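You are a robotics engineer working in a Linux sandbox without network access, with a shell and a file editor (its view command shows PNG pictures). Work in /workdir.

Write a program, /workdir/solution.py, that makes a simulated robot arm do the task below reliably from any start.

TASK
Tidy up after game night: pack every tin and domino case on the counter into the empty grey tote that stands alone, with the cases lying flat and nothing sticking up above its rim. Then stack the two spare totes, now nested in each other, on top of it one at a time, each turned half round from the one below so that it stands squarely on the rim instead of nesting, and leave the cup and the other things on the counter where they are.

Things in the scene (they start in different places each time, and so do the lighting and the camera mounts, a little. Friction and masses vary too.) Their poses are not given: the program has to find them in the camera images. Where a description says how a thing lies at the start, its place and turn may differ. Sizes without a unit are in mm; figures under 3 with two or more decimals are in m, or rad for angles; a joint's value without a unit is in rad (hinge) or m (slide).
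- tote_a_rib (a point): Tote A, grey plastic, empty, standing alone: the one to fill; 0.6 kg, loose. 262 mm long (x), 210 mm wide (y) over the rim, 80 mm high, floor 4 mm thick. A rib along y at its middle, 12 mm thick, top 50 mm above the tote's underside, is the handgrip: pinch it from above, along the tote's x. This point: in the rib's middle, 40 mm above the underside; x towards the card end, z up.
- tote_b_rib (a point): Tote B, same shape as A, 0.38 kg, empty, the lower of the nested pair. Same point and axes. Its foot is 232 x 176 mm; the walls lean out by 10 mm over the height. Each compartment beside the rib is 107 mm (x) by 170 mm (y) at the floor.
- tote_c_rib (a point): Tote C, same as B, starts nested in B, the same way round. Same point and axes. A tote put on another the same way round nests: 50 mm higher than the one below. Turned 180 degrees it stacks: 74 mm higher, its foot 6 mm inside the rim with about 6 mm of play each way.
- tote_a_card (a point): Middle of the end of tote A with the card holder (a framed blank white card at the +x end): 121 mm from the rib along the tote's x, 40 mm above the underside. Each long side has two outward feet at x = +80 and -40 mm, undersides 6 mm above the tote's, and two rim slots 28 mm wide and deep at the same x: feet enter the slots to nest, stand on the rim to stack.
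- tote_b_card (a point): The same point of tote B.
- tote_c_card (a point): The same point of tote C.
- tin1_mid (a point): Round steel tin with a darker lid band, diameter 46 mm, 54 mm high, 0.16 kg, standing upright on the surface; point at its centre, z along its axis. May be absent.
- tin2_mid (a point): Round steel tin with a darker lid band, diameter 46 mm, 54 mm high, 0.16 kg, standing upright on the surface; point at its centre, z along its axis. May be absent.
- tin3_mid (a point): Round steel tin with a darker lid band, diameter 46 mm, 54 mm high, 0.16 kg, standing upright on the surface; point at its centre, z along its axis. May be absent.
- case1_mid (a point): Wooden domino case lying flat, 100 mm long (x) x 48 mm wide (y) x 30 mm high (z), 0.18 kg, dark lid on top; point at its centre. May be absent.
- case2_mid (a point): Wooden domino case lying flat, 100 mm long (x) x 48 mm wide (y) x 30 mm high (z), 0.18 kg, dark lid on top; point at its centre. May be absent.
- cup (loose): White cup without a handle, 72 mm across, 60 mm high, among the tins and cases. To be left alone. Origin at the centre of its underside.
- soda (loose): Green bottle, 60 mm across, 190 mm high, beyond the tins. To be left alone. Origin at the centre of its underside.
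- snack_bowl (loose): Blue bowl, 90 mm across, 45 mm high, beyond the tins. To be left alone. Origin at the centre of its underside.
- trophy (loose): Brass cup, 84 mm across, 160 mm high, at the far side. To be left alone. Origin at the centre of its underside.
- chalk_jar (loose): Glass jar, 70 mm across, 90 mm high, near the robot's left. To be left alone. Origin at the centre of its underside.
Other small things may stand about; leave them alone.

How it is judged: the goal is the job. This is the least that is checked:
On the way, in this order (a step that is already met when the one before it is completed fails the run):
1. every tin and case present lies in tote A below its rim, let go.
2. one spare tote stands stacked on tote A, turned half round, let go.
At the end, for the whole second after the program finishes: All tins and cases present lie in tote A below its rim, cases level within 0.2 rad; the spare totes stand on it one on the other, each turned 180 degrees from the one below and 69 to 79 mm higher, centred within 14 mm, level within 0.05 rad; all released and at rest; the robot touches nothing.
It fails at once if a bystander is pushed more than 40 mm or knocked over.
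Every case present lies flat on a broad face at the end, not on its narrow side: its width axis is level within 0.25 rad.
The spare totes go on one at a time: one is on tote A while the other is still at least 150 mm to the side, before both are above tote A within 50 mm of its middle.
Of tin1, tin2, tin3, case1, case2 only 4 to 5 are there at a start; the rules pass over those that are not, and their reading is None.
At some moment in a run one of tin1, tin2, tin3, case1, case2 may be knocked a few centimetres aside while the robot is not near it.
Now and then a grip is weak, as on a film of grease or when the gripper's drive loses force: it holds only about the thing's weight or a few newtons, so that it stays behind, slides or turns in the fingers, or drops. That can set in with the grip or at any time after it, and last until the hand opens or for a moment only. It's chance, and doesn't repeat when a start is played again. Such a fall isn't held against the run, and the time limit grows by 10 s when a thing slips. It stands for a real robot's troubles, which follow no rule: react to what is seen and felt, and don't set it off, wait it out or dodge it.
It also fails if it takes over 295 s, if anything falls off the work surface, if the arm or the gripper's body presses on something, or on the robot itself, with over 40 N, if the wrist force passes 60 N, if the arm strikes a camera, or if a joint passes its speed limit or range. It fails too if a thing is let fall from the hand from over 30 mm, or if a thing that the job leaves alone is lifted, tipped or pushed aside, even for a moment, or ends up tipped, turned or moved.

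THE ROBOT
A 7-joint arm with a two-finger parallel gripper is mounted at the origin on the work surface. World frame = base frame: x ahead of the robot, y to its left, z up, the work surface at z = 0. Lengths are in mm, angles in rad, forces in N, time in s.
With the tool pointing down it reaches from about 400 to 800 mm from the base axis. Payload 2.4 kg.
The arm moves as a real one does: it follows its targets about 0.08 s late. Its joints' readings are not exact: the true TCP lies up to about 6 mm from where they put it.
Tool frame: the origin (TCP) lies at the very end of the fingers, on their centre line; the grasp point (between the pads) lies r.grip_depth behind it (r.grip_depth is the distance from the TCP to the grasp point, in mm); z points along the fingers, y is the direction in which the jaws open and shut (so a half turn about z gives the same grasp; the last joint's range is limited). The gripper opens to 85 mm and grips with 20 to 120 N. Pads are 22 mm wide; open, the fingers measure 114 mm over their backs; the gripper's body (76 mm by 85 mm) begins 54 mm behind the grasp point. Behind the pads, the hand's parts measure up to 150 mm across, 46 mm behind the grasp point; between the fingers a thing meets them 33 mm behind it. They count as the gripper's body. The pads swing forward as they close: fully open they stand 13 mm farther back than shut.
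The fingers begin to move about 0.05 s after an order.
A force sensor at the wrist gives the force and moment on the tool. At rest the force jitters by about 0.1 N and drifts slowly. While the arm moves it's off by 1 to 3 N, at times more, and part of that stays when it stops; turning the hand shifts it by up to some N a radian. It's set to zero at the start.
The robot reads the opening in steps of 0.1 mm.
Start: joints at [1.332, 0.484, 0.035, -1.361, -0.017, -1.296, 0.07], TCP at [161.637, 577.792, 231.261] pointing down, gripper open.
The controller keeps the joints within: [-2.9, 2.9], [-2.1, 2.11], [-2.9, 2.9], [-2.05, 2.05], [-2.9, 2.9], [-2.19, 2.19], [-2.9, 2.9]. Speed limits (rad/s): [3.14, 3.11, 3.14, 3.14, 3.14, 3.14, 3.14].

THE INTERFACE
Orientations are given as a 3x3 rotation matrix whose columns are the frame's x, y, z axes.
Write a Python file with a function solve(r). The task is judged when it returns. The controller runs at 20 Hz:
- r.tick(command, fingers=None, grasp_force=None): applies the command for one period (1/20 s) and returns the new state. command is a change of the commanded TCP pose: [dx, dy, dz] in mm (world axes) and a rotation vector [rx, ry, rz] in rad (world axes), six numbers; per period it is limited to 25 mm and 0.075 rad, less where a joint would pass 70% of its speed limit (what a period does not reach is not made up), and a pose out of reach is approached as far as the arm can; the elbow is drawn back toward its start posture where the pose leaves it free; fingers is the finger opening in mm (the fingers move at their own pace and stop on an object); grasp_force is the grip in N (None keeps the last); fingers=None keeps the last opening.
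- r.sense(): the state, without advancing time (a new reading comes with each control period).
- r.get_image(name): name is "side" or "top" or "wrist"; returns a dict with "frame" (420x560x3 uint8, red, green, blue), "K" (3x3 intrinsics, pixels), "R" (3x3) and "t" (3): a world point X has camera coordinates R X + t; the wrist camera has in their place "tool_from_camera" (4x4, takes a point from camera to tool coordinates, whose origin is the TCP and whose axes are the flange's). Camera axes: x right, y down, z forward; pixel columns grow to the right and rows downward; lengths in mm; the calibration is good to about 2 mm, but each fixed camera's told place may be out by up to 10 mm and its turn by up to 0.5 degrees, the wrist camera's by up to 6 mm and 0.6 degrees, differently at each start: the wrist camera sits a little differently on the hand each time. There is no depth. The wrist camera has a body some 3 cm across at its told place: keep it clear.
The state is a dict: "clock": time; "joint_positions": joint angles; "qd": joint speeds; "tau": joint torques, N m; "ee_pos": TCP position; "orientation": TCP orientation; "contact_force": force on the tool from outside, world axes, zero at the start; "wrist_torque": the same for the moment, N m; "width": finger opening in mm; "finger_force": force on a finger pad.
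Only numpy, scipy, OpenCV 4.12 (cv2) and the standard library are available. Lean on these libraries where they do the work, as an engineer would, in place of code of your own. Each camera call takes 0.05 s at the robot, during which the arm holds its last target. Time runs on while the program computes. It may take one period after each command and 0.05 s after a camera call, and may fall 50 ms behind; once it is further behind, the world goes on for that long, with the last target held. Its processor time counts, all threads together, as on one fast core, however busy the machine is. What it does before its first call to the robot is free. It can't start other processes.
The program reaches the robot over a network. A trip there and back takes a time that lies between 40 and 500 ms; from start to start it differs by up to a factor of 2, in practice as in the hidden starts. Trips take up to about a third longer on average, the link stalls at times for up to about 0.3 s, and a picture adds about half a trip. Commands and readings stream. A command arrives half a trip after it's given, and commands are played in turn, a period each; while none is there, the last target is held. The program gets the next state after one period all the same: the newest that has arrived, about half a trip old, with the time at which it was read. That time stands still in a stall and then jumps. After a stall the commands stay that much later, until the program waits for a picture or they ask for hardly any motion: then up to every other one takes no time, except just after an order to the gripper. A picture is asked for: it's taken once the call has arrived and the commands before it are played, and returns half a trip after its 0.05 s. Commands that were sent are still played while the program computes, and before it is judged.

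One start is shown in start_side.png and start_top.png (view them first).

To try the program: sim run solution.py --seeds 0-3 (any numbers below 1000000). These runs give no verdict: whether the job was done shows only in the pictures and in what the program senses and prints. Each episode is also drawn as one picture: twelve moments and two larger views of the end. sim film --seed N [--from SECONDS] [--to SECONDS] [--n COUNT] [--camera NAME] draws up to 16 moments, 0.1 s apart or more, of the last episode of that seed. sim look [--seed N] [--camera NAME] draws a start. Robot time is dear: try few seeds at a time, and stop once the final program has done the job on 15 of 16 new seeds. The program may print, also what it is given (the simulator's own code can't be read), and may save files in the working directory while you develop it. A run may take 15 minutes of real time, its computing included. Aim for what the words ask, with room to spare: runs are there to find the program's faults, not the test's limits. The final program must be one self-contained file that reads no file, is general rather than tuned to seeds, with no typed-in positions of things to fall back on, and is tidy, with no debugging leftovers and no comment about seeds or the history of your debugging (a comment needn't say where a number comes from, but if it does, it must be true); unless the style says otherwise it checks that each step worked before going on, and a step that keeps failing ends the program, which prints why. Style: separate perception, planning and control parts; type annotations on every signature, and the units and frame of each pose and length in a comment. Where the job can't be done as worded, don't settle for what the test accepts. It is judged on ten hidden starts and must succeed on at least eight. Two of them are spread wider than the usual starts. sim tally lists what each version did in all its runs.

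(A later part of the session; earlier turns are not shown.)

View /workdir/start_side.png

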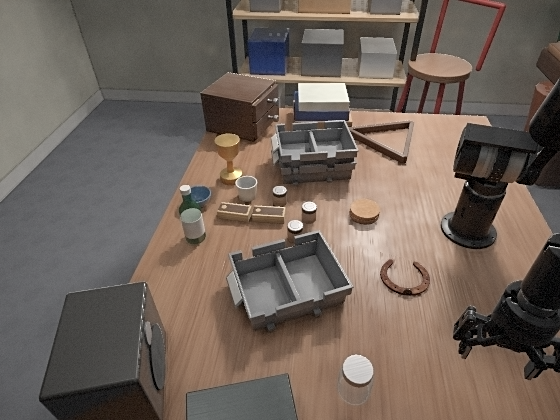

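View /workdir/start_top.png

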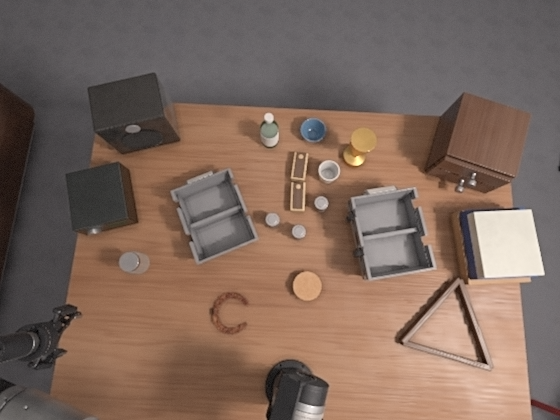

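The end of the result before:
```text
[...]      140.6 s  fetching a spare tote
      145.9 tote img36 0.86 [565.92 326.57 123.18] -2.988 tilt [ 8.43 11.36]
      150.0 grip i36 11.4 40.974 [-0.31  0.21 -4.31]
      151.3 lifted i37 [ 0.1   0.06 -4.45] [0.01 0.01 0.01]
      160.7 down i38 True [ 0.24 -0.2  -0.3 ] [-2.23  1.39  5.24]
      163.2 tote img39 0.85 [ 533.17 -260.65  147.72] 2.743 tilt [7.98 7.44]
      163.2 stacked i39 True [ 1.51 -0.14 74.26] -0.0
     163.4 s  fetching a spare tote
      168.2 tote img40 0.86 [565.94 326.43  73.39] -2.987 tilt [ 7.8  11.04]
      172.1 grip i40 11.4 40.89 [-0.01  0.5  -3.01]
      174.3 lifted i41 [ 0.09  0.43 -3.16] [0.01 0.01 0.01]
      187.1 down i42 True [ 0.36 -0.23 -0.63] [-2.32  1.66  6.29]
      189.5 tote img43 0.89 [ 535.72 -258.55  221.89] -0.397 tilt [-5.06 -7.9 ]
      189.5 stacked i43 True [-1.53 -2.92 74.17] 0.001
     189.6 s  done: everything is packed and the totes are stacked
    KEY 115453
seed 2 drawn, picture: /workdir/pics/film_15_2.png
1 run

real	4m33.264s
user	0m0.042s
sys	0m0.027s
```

View /workdir/pics/film_15_2.png

```bash
cd /workdir; cat > sh.py <<'E'
import sys,pickle,cv2,numpy as np
np.set_printoptions(precision=2,suppress=True,linewidth=200)
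L=pickle.load(open(f'd/r_{sys.argv[1]}.pkl','rb'))
if sys.argv[2]=='t':
    for f,s in L['log'][::int(sys.argv[5]) if len(sys.argv)>5 else 1]:
        if float(sys.argv[3])<=s['clock']<=float(sys.argv[4]):print('%.2f'%s['clock'],f,s['ee_pos'].round(1),'w%.1f ff%.1f'%(s['width'],s['finger_force']),s['contact_force'].round(1),s['wrist_torque'])
else:
    ims=[]
    for i in sys.argv[2:]:
        a=L['img'][int(i)][1]['frame'][...,::-1].copy();cv2.putText(a,i,(5,20),0,.7,(0,255,0),2);ims.append(a)
    while len(ims)%3: ims.append(ims[0]*0)
    cv2.imwrite('m.png',np.vstack([np.hstack(ims[i:i+3]) for i in range(0,len(ims),3)]))
E
python3 sh.py 115453 8 9 17 28 34 35 37 38 43; python3 sh.py 115453 t 47 54.5 2
```

View /workdir/m.png

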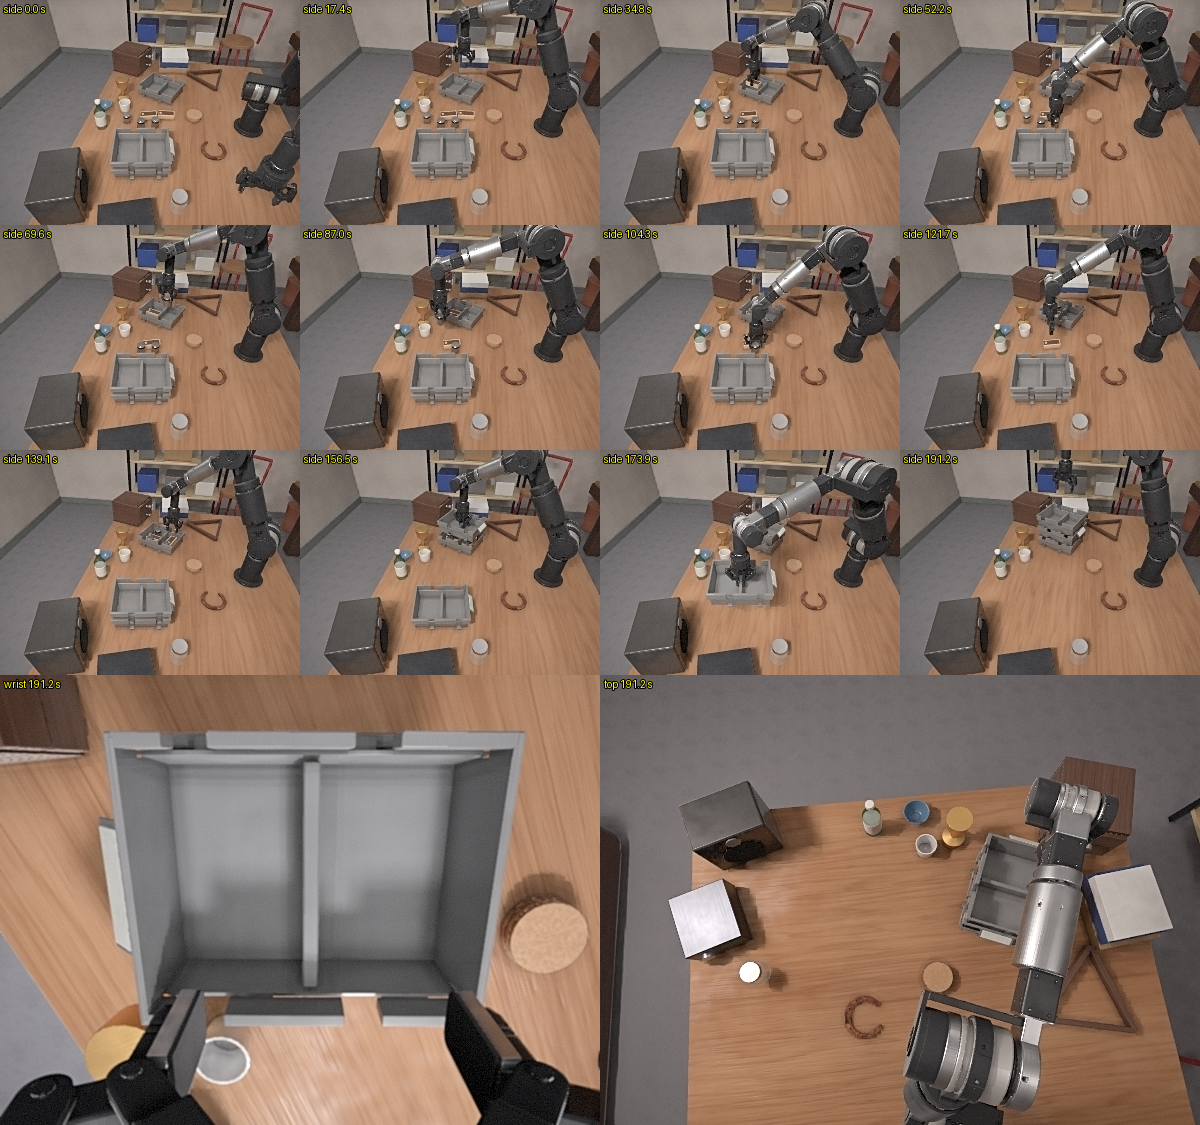

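```text
47.02 None [542.5  70.2 124.4] w85.0 ff0.0 [-1.2 -0.1 -0.3] [ 0.01 -0.02 -0.01]
47.12 None [542.5  70.2 124.4] w85.0 ff0.0 [-1.4 -0.3 -0.1] [ 0.01 -0.01 -0.01]
47.67 60.0 [542.4  70.2 124.4] w85.0 ff0.0 [-1.3 -0.4  0.1] [ 0.02 -0.01 -0.01]
47.77 None [542.4  70.3 124.4] w80.5 ff0.0 [-1.2 -0.4 -0.2] [ 0.   -0.01 -0.02]
47.87 None [542.2  70.3 124.3] w68.2 ff0.0 [-1.3 -0.1  0.1] [ 0.01 -0.02 -0.01]
47.98 None [542.8  70.2 122.9] w60.0 ff0.0 [-0.8 -0.4  0.4] [ 0.   -0.02 -0.02]
48.08 None [541.7  70.1 116.2] w60.0 ff0.0 [-0.2 -0.6  0.1] [ 0.   -0.02 -0.02]
48.17 None [537.6  69.4 104. ] w60.0 ff0.0 [-1.3 -0.8 -0.1] [ 0.   -0.01 -0.01]
48.27 None [533.6  68.7  91.9] w60.0 ff0.0 [-1.9 -0.4  0.1] [ 0.    0.   -0.02]
48.38 None [531.7  68.4  85.2] w60.0 ff0.0 [-1.4 -0.1 -0.3] [-0.   -0.   -0.02]
48.47 None [531.8  68.4  83.9] w60.0 ff0.0 [-1.  -0.1 -0.1] [ 0.01 -0.02 -0.02]
48.58 None [531.7  68.4  84. ] w60.0 ff0.0 [-1.1 -0.3  0.2] [ 0.01 -0.01 -0.01]
48.67 None [531.5  68.3  84.1] w60.0 ff0.0 [-1.3 -0.4 -0. ] [ 0.01 -0.   -0.01]
48.75 None [531.6  68.4  84.3] w60.0 ff0.0 [-1.  -0.2 -0. ] [ 0.01 -0.   -0.01]
48.87 None [532.1  68.4  84.5] w60.0 ff0.0 [-1.3 -0.4  0.2] [ 0.   -0.01 -0.02]
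48.98 None [532.2  68.5  84.5] w60.0 ff0.0 [-1.2 -0.2 -0.2] [ 0.   -0.01 -0.01]
49.07 None [532.3  68.5  84.4] w60.0 ff0.0 [-1.3 -0.3 -0.2] [ 0.   -0.01 -0.01]
49.17 None [532.3  68.5  84.4] w60.0 ff0.0 [-1.1 -0.3 -0. ] [ 0.01 -0.02 -0.01]
49.27 None [532.4  68.5  84.4] w60.0 ff0.0 [-1.2 -0.4  0.1] [ 0.01 -0.01 -0.01]
49.37 None [532.4  68.5  84.4] w60.0 ff0.0 [-1.1 -0.2 -0.2] [ 0.01 -0.01 -0.01]
49.48 None [532.4  68.5  84.4] w60.0 ff0.0 [-1.4 -0.2 -0. ] [ 0.   -0.01 -0.01]
49.58 None [532.5  68.5  84.4] w60.0 ff0.0 [-1.2 -0.  -0. ] [ 0.01 -0.01 -0.01]
49.67 None [532.5  68.5  84.4] w60.0 ff0.0 [-1.1 -0.2 -0.1] [ 0.01 -0.01 -0.02]
49.77 None [532.3  68.5  84.4] w60.0 ff0.0 [-1.1 -0.1 -0.2] [ 0.   -0.01 -0.01]
49.88 None [532.3  68.5  84.4] w60.0 ff0.0 [-1.3 -0.2 -0.2] [ 0.01 -0.01 -0.01]
49.97 None [532.3  68.5  84.4] w60.0 ff0.0 [-1.2 -0.3 -0.1] [ 0.01 -0.01 -0.02]
50.07 None [532.3  68.5  84.4] w60.0 ff0.0 [-1.  -0.3 -0. ] [ 0.01 -0.02 -0.01]
50.17 None [532.3  68.5  84.4] w60.0 ff0.0 [-1.1 -0.2 -0.1] [ 0.   -0.01 -0.01]
50.27 None [532.3  68.5  84.4] w60.0 ff0.0 [-1.4 -0.2 -0.2] [ 0.01 -0.01 -0.01]
50.37 None [532.3  68.5  84.4] w60.0 ff0.0 [-1.3 -0.1 -0.3] [ 0.01 -0.01 -0.01]
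50.48 None [532.3  68.5  84.4] w60.0 ff0.0 [-1.2 -0.3 -0.2] [ 0.01 -0.01 -0.01]
50.58 None [532.3  68.5  84.4] w60.0 ff0.0 [-1.5  0.   0.1] [ 0.01 -0.01 -0.01]
50.67 None [532.1  68.4  84.1] w60.0 ff0.0 [-1.3 -0.7 -0.2] [ 0.01 -0.01 -0.01]
50.77 None [533.4  68.7  81.4] w60.0 ff0.0 [-1.2  0.2  0.5] [ 0.   -0.02 -0.01]
50.87 None [533.5  68.7  75.2] w60.0 ff0.0 [-1.1 -0.3 -0.2] [ 0.01 -0.01 -0.01]
50.98 None [532.5  68.5  66.7] w60.0 ff0.0 [-1.2 -0.7 -0.2] [ 0.   -0.01 -0.01]
51.07 None [532.3  68.5  60.3] w60.0 ff0.0 [-1.1 -0.3 -0.4] [ 0.01 -0.01 -0.01]
51.17 None [532.3  68.5  52.9] w60.0 ff0.0 [-1.  -0.2 -0.5] [ 0.01 -0.02 -0.02]
51.27 None [532.3  68.5  46.2] w60.0 ff0.0 [-1.3 -0.3 -0.1] [ 0.   -0.02 -0.01]
51.38 None [532.3  68.5  39.3] w60.0 ff0.0 [-1.2 -0.6  0.2] [ 0.   -0.01 -0.02]
51.47 None [532.3  68.5  33.1] w60.0 ff0.0 [-1.2  0.   0.2] [ 0.01 -0.01 -0.01]
51.58 None [532.3  68.5  25.7] w60.0 ff0.0 [-1.4 -0.1  0.1] [ 0.01 -0.01 -0.01]
51.67 None [532.   68.5  20.7] w60.0 ff0.0 [-1.3 -0.7  0.2] [-0.   -0.01 -0.01]
51.77 None [531.8  68.4  18.8] w60.0 ff0.0 [-1.2 -0.4 -0.2] [ 0.01 -0.01 -0.02]
51.88 None [531.8  68.4  18.9] w60.0 ff0.0 [-1.6 -0.2 -0. ] [ 0.   -0.01 -0.02]
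51.98 0.0 [531.8  68.4  18.9] w60.0 ff0.0 [-1.2 -0.1 -0.1] [ 0.01 -0.01 -0.02]
52.08 None [531.7  68.4  19. ] w56.4 ff0.0 [-1.  -0.1 -0.3] [ 0.   -0.01 -0.02]
52.17 None [531.8  68.4  19.1] w45.3 ff25.9 [2.9 0.  0.3] [-0.   -0.41 -0.01]
52.27 None [531.8  68.4  19.2] w45.3 ff26.0 [-0.9 -0.2 -0.1] [ 0.   -0.04 -0.02]
52.38 None [531.8  68.4  19.2] w45.5 ff21.0 [-1.2 -0.2 -1.4] [-0.   -0.01 -0.01]
52.47 None [532.1  68.5  19.4] w45.8 ff4.6 [-1.5 -0.4 -0.3] [-0.02  0.02 -0.01]
52.57 None [532.4  68.5  19.6] w45.8 ff4.4 [-1.4 -0.5 -0.2] [-0.02  0.02 -0.02]
52.67 None [532.5  68.5  19.7] w45.8 ff4.4 [-1.4 -0.4 -0.5] [-0.02  0.02 -0.02]
52.77 None [532.6  68.5  19.8] w45.8 ff4.3 [-1.3 -0.2 -0.5] [-0.03  0.02 -0.01]
52.87 None [532.6  68.5  19.9] w45.8 ff4.3 [-1.3 -0.2 -0.4] [ 0.   -0.04 -0.02]
52.97 None [531.9  68.5  20.7] w45.8 ff4.2 [-0.8 -0.3 -1. ] [ 0.04 -0.04 -0.01]
53.07 None [531.2  68.4  26.5] w45.8 ff3.5 [-0.3 -0.3 -2.1] [ 0.05 -0.03 -0.01]
53.17 None [531.4  68.3  40. ] w45.7 ff2.6 [-1.4 -0.1  0. ] [-0.02 -0.   -0.01]
53.27 None [532.   68.3  58.7] w36.8 ff0.0 [-1.1 -0.1 -0.2] [ 0.01 -0.02 -0.02]
53.38 None [532.5  68.6  80.6] w19.5 ff0.0 [-1.6 -1.2  0.6] [ 0.    0.01 -0.01]
53.48 None [534.6  69.   91.8] w3.4 ff0.0 [-0.9 -0.6  0.8] [ 0.02 -0.05 -0.01]
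53.56 None [532.6  68.7  92.1] w0.0 ff0.0 [-1.2 -0.5 -0.8] [ 0.   -0.   -0.02]
53.67 None [530.4  68.4 100.3] w0.0 ff0.0 [-1.2  0.5 -0.6] [ 0.    0.   -0.01]
53.77 None [531.2  68.5 116.2] w0.0 ff0.0 [ 0.3  0.4 -1.2] [ 0.   -0.02 -0.01]
53.88 None [532.3  68.9 135.7] w0.0 ff0.0 [-0.4  0.2  0.5] [ 0.01 -0.01 -0.02]
53.98 None [533.   68.9 146.3] w0.0 ff0.0 [-1.6 -0.7  0.8] [ 0.   -0.01 -0.01]
54.07 None [532.6  68.8 148.5] w0.0 ff0.0 [-1.2 -0.3 -0.1] [ 0.   -0.01 -0.01]
54.17 None [532.3  68.6 148.5] w9.6 ff0.0 [-1.4 -0.4 -0.2] [ 0.01 -0.01 -0.01]
54.27 None [532.2  68.  148.6] w24.5 ff0.0 [-1.8 -0.3 -0.3] [ 0.02 -0.   -0.02]
54.37 None [533.6  63.7 149.6] w39.4 ff0.0 [-1.7  0.2 -0.3] [ 0.06  0.01 -0.02]
54.47 None [537.4  51.5 152.1] w54.4 ff0.0 [-1.9  1.1 -0.7] [ 0.07 -0.   -0.01]
```

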